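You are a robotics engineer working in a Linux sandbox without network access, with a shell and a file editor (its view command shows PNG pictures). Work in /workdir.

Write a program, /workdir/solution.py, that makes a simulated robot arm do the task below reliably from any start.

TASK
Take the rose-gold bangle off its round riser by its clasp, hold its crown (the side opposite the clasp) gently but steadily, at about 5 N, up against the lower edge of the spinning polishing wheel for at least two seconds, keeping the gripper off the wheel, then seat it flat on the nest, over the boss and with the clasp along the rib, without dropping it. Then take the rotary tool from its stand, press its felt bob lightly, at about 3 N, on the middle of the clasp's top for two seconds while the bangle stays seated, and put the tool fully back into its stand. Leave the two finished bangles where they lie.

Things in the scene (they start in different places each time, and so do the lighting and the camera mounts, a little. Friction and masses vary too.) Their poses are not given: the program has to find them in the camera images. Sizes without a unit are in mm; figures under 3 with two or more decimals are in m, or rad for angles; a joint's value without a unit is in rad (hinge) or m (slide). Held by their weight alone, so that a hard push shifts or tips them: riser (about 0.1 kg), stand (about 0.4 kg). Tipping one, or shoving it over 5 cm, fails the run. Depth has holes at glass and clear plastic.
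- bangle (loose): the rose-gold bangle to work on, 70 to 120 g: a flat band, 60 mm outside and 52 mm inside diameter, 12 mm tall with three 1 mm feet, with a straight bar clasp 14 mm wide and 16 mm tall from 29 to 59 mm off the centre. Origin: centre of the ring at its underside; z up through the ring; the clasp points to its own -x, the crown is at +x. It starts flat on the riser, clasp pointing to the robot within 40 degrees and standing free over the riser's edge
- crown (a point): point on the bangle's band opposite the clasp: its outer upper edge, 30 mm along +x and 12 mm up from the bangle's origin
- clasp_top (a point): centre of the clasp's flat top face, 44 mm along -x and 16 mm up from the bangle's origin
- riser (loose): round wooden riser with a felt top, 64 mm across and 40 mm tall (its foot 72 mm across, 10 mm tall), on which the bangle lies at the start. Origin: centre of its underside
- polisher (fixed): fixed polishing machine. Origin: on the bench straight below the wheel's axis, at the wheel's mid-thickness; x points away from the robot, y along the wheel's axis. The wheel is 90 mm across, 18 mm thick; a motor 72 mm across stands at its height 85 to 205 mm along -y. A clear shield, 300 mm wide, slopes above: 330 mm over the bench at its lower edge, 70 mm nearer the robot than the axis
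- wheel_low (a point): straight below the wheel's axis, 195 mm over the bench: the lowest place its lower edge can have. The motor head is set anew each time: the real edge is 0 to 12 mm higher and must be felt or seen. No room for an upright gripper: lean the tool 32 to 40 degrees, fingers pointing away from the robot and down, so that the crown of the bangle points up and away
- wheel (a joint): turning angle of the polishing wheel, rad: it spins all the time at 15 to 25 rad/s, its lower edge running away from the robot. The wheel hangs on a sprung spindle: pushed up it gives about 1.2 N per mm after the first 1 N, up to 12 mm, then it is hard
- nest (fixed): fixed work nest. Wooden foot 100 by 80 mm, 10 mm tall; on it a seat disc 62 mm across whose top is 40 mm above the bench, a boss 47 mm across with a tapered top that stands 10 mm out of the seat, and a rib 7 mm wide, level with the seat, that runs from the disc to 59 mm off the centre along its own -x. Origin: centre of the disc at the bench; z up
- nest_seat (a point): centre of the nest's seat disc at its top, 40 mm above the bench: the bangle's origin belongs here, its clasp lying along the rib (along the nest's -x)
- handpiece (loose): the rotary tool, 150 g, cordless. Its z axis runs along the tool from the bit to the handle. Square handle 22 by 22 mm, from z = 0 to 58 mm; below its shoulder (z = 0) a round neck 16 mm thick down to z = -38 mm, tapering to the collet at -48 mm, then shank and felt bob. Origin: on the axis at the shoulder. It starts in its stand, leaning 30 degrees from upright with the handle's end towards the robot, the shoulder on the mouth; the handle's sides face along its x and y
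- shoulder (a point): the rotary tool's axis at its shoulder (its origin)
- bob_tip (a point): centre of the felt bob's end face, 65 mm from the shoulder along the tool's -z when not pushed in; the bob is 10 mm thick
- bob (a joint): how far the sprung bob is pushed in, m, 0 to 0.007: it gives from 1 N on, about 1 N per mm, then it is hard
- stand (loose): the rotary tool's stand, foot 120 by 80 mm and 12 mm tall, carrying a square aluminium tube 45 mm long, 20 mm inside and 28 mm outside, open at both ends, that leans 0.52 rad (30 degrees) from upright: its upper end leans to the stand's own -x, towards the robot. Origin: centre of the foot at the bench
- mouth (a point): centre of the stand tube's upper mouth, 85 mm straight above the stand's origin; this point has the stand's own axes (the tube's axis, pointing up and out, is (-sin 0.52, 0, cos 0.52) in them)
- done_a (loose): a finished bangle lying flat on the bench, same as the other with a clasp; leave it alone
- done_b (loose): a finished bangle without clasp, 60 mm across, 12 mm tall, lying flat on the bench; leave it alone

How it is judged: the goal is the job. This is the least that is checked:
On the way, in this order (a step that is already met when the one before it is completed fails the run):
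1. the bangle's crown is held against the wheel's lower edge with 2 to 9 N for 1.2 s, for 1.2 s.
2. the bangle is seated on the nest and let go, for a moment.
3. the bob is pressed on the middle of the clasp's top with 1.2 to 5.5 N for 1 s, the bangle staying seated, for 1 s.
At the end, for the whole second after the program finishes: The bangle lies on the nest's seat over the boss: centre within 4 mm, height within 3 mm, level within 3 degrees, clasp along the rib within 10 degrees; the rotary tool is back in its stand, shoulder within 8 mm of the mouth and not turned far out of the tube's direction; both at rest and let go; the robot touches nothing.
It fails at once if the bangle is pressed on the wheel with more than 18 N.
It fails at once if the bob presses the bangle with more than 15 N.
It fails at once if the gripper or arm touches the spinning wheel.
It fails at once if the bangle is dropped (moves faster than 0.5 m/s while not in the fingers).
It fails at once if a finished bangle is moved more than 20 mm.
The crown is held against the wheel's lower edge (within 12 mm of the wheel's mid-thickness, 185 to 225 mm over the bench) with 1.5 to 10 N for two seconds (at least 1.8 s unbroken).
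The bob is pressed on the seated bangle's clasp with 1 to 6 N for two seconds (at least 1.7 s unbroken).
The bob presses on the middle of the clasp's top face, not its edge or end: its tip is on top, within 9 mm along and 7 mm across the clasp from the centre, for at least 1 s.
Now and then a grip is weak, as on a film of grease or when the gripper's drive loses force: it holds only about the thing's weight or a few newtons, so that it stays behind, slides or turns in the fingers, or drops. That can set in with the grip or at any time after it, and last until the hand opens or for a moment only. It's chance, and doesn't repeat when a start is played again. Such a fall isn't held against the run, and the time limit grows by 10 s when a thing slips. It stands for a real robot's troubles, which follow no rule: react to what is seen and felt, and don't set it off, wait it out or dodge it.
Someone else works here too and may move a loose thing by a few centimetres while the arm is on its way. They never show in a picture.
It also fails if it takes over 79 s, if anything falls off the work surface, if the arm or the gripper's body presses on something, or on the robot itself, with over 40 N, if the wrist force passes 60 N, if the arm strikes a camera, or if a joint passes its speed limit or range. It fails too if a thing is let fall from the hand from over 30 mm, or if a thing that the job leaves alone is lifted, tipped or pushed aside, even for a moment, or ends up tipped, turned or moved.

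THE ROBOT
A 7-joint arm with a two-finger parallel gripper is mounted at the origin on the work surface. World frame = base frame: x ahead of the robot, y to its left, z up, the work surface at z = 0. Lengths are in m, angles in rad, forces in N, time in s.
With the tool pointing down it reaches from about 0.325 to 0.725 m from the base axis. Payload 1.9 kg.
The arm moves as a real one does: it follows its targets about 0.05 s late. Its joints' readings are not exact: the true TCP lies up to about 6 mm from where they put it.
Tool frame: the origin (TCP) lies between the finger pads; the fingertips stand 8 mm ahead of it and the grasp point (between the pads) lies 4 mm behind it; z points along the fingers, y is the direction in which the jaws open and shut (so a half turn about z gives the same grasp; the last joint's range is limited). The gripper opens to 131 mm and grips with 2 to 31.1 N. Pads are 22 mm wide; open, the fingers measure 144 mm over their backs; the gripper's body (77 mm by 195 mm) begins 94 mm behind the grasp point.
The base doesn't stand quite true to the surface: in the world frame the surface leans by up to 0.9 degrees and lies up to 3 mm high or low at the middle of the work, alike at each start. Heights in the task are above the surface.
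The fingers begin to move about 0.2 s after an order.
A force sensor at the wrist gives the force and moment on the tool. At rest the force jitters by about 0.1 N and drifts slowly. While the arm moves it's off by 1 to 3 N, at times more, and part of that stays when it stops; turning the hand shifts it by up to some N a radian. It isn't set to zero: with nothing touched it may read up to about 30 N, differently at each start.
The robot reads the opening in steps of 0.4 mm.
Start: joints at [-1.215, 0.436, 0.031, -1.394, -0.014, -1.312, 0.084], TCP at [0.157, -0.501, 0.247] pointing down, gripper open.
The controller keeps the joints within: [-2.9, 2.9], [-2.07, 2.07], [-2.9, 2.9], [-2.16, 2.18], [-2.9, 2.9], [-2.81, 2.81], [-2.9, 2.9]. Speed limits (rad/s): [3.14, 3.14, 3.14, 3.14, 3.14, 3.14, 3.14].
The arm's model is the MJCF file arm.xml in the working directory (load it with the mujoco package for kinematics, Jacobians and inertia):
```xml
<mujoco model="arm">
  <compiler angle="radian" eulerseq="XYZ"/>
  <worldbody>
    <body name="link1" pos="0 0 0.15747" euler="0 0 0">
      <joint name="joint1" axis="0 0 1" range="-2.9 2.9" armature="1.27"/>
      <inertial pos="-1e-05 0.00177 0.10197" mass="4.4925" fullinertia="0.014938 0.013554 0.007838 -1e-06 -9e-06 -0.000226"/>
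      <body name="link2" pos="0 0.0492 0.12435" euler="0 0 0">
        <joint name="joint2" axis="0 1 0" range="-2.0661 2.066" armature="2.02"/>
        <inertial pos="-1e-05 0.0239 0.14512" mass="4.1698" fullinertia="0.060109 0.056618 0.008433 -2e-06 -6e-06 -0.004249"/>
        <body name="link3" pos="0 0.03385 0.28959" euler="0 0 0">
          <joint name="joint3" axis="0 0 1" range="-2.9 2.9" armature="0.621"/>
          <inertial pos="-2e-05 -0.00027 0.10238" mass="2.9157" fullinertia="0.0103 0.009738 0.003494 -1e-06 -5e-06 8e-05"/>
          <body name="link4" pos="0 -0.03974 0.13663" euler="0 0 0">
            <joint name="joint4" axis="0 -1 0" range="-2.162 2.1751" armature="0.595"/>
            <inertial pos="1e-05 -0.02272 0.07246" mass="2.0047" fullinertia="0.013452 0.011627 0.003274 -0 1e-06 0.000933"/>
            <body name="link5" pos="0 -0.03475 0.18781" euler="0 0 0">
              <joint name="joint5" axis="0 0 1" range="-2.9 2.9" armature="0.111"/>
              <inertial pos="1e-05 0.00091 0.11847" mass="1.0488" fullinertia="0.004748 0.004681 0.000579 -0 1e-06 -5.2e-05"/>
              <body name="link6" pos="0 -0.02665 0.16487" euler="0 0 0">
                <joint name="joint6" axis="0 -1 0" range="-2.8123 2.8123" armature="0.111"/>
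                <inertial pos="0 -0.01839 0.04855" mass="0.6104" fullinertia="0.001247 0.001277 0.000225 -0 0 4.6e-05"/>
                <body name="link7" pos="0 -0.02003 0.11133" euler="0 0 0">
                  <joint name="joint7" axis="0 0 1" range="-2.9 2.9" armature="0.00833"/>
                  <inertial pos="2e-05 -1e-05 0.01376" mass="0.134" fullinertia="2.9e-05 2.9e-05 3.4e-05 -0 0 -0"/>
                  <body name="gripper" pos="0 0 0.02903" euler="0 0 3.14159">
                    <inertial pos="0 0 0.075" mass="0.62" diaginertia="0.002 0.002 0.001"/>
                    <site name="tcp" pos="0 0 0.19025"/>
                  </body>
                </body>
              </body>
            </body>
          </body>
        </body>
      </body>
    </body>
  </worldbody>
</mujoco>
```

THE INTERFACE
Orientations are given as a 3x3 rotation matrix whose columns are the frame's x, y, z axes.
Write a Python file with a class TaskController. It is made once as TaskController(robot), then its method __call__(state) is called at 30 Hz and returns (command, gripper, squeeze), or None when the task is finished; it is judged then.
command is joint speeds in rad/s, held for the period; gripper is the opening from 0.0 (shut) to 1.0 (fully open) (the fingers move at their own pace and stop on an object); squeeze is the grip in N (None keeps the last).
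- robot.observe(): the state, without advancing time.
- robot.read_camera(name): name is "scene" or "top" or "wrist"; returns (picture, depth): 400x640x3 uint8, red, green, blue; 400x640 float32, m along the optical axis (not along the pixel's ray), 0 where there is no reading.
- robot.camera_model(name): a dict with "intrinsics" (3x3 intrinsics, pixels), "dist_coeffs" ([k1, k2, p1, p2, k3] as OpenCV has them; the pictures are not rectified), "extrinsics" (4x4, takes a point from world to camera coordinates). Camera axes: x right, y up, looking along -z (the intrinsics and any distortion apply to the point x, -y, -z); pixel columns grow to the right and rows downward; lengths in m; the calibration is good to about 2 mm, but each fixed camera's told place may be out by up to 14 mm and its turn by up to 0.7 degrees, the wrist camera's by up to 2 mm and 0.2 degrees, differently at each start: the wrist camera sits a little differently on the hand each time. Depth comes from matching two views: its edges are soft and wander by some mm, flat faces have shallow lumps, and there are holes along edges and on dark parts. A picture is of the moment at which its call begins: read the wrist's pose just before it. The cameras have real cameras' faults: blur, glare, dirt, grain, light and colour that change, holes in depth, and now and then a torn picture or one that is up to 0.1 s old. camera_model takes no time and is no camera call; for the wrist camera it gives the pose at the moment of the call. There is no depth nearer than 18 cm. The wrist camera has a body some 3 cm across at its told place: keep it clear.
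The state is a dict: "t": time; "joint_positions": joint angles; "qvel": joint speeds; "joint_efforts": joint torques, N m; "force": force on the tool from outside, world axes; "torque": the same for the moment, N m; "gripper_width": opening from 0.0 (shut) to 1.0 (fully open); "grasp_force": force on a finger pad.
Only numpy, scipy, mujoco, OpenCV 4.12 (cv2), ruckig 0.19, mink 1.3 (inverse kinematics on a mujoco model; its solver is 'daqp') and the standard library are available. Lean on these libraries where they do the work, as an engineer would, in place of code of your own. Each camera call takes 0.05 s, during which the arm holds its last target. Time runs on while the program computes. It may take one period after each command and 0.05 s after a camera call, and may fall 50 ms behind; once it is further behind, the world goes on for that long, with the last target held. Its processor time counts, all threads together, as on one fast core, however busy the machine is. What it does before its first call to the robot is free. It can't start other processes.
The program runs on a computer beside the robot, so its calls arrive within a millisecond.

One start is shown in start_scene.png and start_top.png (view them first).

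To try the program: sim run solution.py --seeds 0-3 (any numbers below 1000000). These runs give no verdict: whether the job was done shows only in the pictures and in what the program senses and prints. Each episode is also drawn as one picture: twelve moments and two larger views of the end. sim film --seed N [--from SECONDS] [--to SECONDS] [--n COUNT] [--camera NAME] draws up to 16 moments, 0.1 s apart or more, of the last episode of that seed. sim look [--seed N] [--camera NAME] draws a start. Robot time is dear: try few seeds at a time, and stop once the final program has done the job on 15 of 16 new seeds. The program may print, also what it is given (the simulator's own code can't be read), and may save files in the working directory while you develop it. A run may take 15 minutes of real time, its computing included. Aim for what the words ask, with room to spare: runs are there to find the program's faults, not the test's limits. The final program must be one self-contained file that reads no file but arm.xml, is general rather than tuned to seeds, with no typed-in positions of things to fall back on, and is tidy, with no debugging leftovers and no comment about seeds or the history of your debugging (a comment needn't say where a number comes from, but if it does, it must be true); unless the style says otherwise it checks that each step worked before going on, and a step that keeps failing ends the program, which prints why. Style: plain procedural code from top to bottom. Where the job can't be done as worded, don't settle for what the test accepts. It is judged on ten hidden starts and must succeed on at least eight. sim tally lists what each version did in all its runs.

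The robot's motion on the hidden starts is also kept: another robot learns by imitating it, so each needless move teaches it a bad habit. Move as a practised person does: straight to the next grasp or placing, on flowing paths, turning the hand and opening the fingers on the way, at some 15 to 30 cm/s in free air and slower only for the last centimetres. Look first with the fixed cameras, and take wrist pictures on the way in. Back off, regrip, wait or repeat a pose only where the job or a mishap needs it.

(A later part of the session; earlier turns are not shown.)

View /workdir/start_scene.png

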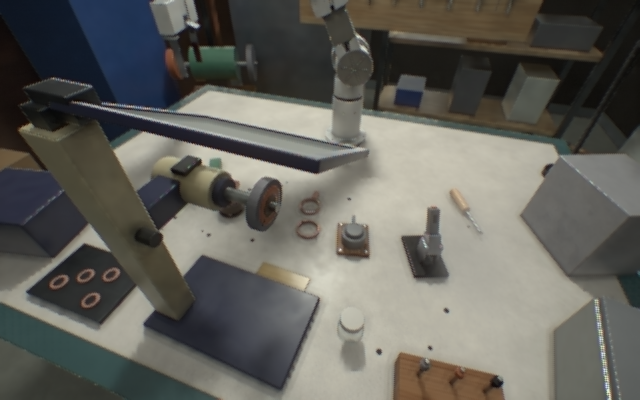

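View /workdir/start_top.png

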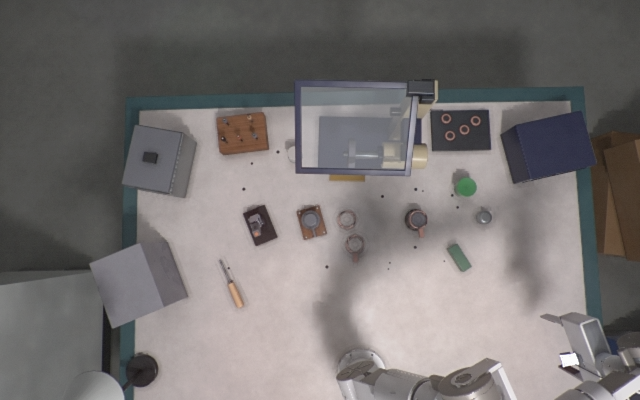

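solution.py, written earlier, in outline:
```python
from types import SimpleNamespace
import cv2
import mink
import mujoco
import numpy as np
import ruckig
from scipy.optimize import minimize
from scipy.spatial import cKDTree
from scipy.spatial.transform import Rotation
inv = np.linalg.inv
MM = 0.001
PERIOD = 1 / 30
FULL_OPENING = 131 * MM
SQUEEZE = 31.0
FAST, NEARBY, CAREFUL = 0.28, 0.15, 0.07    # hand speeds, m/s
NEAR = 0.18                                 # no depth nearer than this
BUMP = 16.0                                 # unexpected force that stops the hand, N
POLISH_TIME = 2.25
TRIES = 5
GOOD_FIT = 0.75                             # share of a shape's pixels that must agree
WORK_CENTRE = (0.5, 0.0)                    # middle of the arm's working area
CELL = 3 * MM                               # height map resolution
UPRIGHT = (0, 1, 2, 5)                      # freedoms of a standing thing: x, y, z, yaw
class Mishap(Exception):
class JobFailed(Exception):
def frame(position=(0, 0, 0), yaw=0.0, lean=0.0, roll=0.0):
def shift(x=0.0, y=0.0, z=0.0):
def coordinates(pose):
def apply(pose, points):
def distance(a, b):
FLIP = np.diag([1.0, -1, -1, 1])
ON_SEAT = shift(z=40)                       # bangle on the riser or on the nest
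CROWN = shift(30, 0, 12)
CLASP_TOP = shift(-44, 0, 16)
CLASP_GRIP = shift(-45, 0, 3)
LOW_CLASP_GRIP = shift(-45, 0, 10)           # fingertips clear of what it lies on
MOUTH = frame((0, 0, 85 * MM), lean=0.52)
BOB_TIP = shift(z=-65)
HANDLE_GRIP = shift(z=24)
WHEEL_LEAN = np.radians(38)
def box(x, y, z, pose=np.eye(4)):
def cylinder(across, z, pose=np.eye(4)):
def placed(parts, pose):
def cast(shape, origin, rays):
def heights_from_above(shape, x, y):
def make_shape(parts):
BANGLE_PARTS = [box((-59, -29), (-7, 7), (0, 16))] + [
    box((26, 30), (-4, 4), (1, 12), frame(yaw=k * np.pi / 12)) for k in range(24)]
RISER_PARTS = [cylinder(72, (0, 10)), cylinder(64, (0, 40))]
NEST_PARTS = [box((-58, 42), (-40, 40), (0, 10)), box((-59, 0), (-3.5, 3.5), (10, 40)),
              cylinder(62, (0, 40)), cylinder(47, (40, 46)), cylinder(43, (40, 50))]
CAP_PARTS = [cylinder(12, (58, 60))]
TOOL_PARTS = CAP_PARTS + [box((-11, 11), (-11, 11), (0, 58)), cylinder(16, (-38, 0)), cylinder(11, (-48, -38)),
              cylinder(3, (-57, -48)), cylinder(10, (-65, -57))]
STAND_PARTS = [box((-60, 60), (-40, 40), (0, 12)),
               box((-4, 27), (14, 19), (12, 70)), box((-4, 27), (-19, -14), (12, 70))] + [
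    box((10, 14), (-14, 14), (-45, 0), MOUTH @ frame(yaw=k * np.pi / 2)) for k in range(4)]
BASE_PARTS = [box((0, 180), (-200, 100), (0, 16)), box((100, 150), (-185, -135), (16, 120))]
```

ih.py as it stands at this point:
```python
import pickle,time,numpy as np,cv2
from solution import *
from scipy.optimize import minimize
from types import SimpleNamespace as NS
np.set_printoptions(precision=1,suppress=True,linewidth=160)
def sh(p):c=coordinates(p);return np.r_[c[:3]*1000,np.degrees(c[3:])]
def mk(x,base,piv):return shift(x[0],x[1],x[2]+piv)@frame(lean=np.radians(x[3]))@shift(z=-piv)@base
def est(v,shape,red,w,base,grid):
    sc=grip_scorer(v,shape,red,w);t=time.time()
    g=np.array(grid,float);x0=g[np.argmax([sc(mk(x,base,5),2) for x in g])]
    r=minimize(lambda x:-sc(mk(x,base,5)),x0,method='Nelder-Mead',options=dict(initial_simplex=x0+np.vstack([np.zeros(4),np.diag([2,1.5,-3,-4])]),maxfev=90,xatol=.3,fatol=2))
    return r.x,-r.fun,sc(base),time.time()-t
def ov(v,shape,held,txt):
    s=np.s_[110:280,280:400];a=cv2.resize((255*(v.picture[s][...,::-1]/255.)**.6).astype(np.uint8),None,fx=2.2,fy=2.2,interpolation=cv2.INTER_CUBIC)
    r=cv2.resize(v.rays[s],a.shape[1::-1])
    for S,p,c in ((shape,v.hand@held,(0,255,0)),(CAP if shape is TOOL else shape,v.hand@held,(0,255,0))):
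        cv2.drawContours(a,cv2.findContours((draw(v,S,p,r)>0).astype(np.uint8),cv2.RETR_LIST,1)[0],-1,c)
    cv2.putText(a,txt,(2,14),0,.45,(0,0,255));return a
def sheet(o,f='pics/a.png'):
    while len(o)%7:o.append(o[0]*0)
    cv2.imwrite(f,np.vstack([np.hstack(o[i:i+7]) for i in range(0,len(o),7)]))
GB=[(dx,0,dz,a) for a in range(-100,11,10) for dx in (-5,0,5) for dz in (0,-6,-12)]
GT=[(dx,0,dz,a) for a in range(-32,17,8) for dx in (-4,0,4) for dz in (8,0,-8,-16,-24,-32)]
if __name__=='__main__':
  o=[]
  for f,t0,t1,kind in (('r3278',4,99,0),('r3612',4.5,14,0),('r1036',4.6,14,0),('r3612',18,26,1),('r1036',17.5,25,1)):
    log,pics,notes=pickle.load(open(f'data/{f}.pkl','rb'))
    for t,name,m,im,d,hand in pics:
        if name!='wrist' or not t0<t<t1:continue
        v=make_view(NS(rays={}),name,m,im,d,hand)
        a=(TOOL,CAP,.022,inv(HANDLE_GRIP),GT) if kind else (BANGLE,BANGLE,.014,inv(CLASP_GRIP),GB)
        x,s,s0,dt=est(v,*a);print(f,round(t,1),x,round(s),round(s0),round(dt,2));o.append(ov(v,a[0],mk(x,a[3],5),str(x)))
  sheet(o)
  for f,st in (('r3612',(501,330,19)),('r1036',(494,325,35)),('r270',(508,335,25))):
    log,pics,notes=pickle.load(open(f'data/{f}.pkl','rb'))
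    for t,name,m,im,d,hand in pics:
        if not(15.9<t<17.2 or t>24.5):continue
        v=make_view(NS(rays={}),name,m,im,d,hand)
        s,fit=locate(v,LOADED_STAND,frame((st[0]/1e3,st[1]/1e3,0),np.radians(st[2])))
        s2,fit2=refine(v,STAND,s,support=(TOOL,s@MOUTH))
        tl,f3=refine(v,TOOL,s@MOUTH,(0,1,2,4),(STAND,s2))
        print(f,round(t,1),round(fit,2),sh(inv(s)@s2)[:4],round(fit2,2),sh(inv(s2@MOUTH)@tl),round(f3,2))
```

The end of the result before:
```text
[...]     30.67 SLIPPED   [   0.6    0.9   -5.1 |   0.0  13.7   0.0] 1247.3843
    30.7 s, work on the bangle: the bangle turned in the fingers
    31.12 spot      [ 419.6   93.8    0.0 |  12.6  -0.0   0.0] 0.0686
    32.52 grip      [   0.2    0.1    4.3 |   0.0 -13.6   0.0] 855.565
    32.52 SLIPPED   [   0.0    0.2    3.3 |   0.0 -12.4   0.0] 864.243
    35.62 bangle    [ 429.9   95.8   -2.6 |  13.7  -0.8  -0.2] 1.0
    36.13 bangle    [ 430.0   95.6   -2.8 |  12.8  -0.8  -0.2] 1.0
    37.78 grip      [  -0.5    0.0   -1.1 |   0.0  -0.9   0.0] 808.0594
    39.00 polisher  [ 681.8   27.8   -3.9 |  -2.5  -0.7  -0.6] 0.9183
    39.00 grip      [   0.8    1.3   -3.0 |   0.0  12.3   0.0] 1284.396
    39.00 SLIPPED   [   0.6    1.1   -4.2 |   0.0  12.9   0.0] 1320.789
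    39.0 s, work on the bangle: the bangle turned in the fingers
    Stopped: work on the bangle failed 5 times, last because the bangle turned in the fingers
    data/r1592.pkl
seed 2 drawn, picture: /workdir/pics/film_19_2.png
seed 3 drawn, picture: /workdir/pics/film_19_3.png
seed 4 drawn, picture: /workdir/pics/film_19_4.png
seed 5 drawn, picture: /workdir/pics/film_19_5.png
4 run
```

```bash
cd /workdir; cat > ih2.py <<'E'
from ih import *
from scipy.ndimage import map_coordinates
A=np.radians(np.arange(-150,151,6));MID=np.c_[28*np.cos(A),28*np.sin(A),np.full(len(A),6.5)]*MM
def scorer(view,dil,sig):
    window=np.s_[90:290,270:420];depth=view.raw[window]
    red=np.clip((redness(view.picture)[window]-.08)/.2,0,1)
    near=cv2.erode(depth,np.ones((dil,dil)))
    levels=np.arange(.15,.28,.01)
    L=np.array([smooth(red*np.where(near>0,np.clip(2-abs(near-l)/.008,0,1),1 if l<.195 else .7),sig) for l in levels])
    cam=inv(view.pose)@view.hand
    def score(held,step=1):
        p=apply(cam@held,MID);px=p/p[:,2:]@view.matrix[:2].T
        return 1000*map_coordinates(L,[(p[:,2]-.15)/.01,px[:,1]-90,px[:,0]-270],order=1).mean()
    return score
from solution import fit_grip
for f,t0,t1 in (('r1592',4,15),('r3278',4,17),('r8163',4,17),('r270',4,13),('r3612',4.5,14),('r1036',4.6,14)):
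    log,pics,notes=pickle.load(open(f'data/{f}.pkl','rb'))
    for t,name,m,im,d,hand in pics:
        if name!='wrist' or not t0<t<t1:continue
        w=[l for l in log if l[0]['t']<=t][-1][0]['gripper_width']*131
        if abs(w-14)>2:continue
        v=make_view(NS(rays={},camera_skew=0),name,m,im,d,hand);base=inv(CLASP_GRIP) if not(f=='r1592' and t>9) else inv(LOW_CLASP_GRIP)
        o=[]
        for dil,sig in((1,2),(3,2),(3,1.5)):
            sc=scorer(v,dil,sig)
            r=minimize(lambda x:1.0*(x[0]**2+x[2]**2)**.75-sc(slipped(base,x)),np.zeros(4),method='Nelder-Mead',options=dict(initial_simplex=np.vstack([np.zeros(4),np.diag([2,1.5,-3,-5])]),maxfev=150))
            o+=[r.x,round(-r.fun)]
        print(f,round(t,1),*o)
E
sed -i 's/^from solution import \*/from solution import */' ih.py; OMP_NUM_THREADS=1 python ih2.py
```

```text
r1592 4.4 [ 0.6 -0.4  0.1 -4.8] 886 [ 0.4 -0.4 -0.1 -2.9] 946 [ 0.4 -0.5 -0.  -2.2] 985
r1592 5.8 [ 0.6 -0.4 -0.5 -3.6] 865 [ 0.5  0.  -0.2 -2.6] 977 [ 0.5  0.  -0.1 -2.8] 995
r1592 7.8 [ 0.5 -0.  -0.2 -0.5] 831 [ 0.5 -0.  -0.2 -0.2] 896 [ 0.5 -0.  -0.2 -0.2] 960
r1592 12.7 [ 0.5 -0.3  0.4 -3.7] 808 [-0.1 -0.1  0.1 -0.4] 875 [-0.1 -0.1  0.1 -0.4] 949
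r1592 13.9 [ 0.8 -0.5 -0.  -4.4] 880 [ 0.5 -0.1 -0.2 -2.3] 980 [ 0.4 -0.1 -0.1 -1.4] 996
r3278 4.4 [ 0.7 -0.3 -0.2 -9.8] 905 [ 0.2  0.2 -0.  -4.9] 958 [ 0.1  0.2 -0.  -3.9] 990
r3278 8.6 [ 0.3 -0.2  0.  -7.9] 902 [-0.   0.2 -0.  -3.3] 959 [-0.1  0.2 -0.  -3.1] 990
r3278 9.8 [ 0.1 -0.2 -0.4 -4.2] 878 [-0.   0.2 -0.1 -2.9] 966 [-0.3  0.1 -0.1 -1.9] 987
r3278 15.6 [-0.2  0.2 -0.1 -2.9] 851 [-0.5  0.6 -0.1 -1.4] 937 [-0.5  0.5 -0.  -1.7] 980
r3278 16.1 [-0.  -0.2 -0.  -4.9] 884 [-0.1  0.2  0.  -2.6] 960 [-0.1  0.2  0.  -2.7] 990
r8163 4.4 [ 0.2  0.2 -0.1 -5.4] 850 [ 0.2  0.5 -0.1 -3.9] 879 [ 0.2  0.5 -0.2 -3.5] 948
r8163 8.5 [ 0.3  0.3 -0.1 -2.8] 843 [ 0.4  0.5 -0.2 -1.7] 877 [ 0.3  0.5 -0.2 -1.9] 948
r8163 9.9 [ 0.1  0.3 -0.1 -7.9] 719 [ 1.3  1.   0.2 -4. ] 798 [ 2.1  1.  -0.1  2.2] 827
r8163 16.2 [ 0.3  0.2 -0.2 -2.7] 834 [ 0.2  0.5 -0.1 -1.5] 897 [ 0.2  0.5 -0.1 -1.5] 958
r8163 16.8 [ 0.3  0.2 -0.1 -3.2] 873 [ 0.4  0.5 -0.2 -1.6] 941 [ 0.3  0.4 -0.1 -2.1] 981
r270 4.5 [ 0.3 -0.1 -0.1 -3.6] 684 [ 0.3  0.1 -0.1 -2.3] 708 [ 0.3  0.2 -0.3 -1.9] 780
r270 5.8 [ 0.4  0.1 -0.1 -2.9] 857 [ 0.3  0.2 -0.2 -2.6] 960 [ 0.2  0.1 -0.1 -2.7] 988
r270 12.0 [ 0.2 -0.2 -0.4 -4.1] 773 [-0.1  0.2 -0.1 -2.6] 839 [-0.1  0.1 -0.1 -1.8] 899
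r270 12.5 [ 0.3 -0.2 -0.  -3.3] 816 [ 0.3  0.4 -0.2  0.3] 877 [ 0.2  0.3 -0.1  0.6] 928
r3612 4.7 [ 0.6 -0.7 -0.1 -6.3] 787 [ 0.5 -0.3 -0.3 -3.3] 845 [ 0.4 -0.4 -0.4 -2.4] 907
r3612 6.0 [ 0.4 -0.8 -0.9 -5.7] 746 [ 0.4 -0.8 -0.6 -3.7] 799 [ 0.5 -1.1 -0.5 -5.9] 845
r3612 6.8 [ 0.  -0.7 -0.3 -6.7] 554 [-0.  -0.6 -0.2 -5.4] 598 [ 0.1 -0.7 -0.3 -6.7] 633
r3612 11.6 [ 0.2 -0.8 -0.3 -3.3] 614 [ 0.  -0.7 -0.3 -2.9] 667 [ 0.2 -0.9 -0.4 -5.5] 704
r3612 13.1 [ 0.4 -0.6 -0.2 -5.9] 804 [ 0.2 -0.2 -0.6 -3. ] 873 [ 0.2 -0.2 -0.4 -3.1] 932
r3612 13.6 [ 0.3 -0.7 -0.1 -6.9] 854 [ 0.1 -0.2 -0.2 -3.3] 910 [-0.1 -0.2 -0.1 -1.3] 955
r1036 4.9 [-0.6  1.1  0.1 -4. ] 851 [-0.6  1.4 -0.1 -1.4] 883 [-0.7  1.4  0.  -1.3] 955
r1036 6.3 [-0.8  1.   0.  -5.8] 886 [-0.6  1.5  0.  -3.3] 963 [-0.6  1.4  0.  -2.6] 990
r1036 7.0 [-1.3  1.5 -0.9 -0.1] 631 [-1.3  1.5 -0.3 -0.8] 690 [-1.4  1.5 -0.  -1.1] 719
r1036 11.4 [-1.3  1.5 -0.7 -2.3] 680 [-1.4  1.5 -0.2 -0.8] 738 [-1.3  1.4 -0.4  2.2] 766
r1036 12.6 [-0.7  1.1 -0.4 -3.1] 840 [-0.8  1.5 -0.2 -2.9] 915 [-0.7  1.6 -0.  -3. ] 971
r1036 13.1 [-0.5  1.2  0.  -5.5] 856 [-0.5  1.7  0.  -1.1] 919 [-0.5  1.7  0.  -0.6] 972
```

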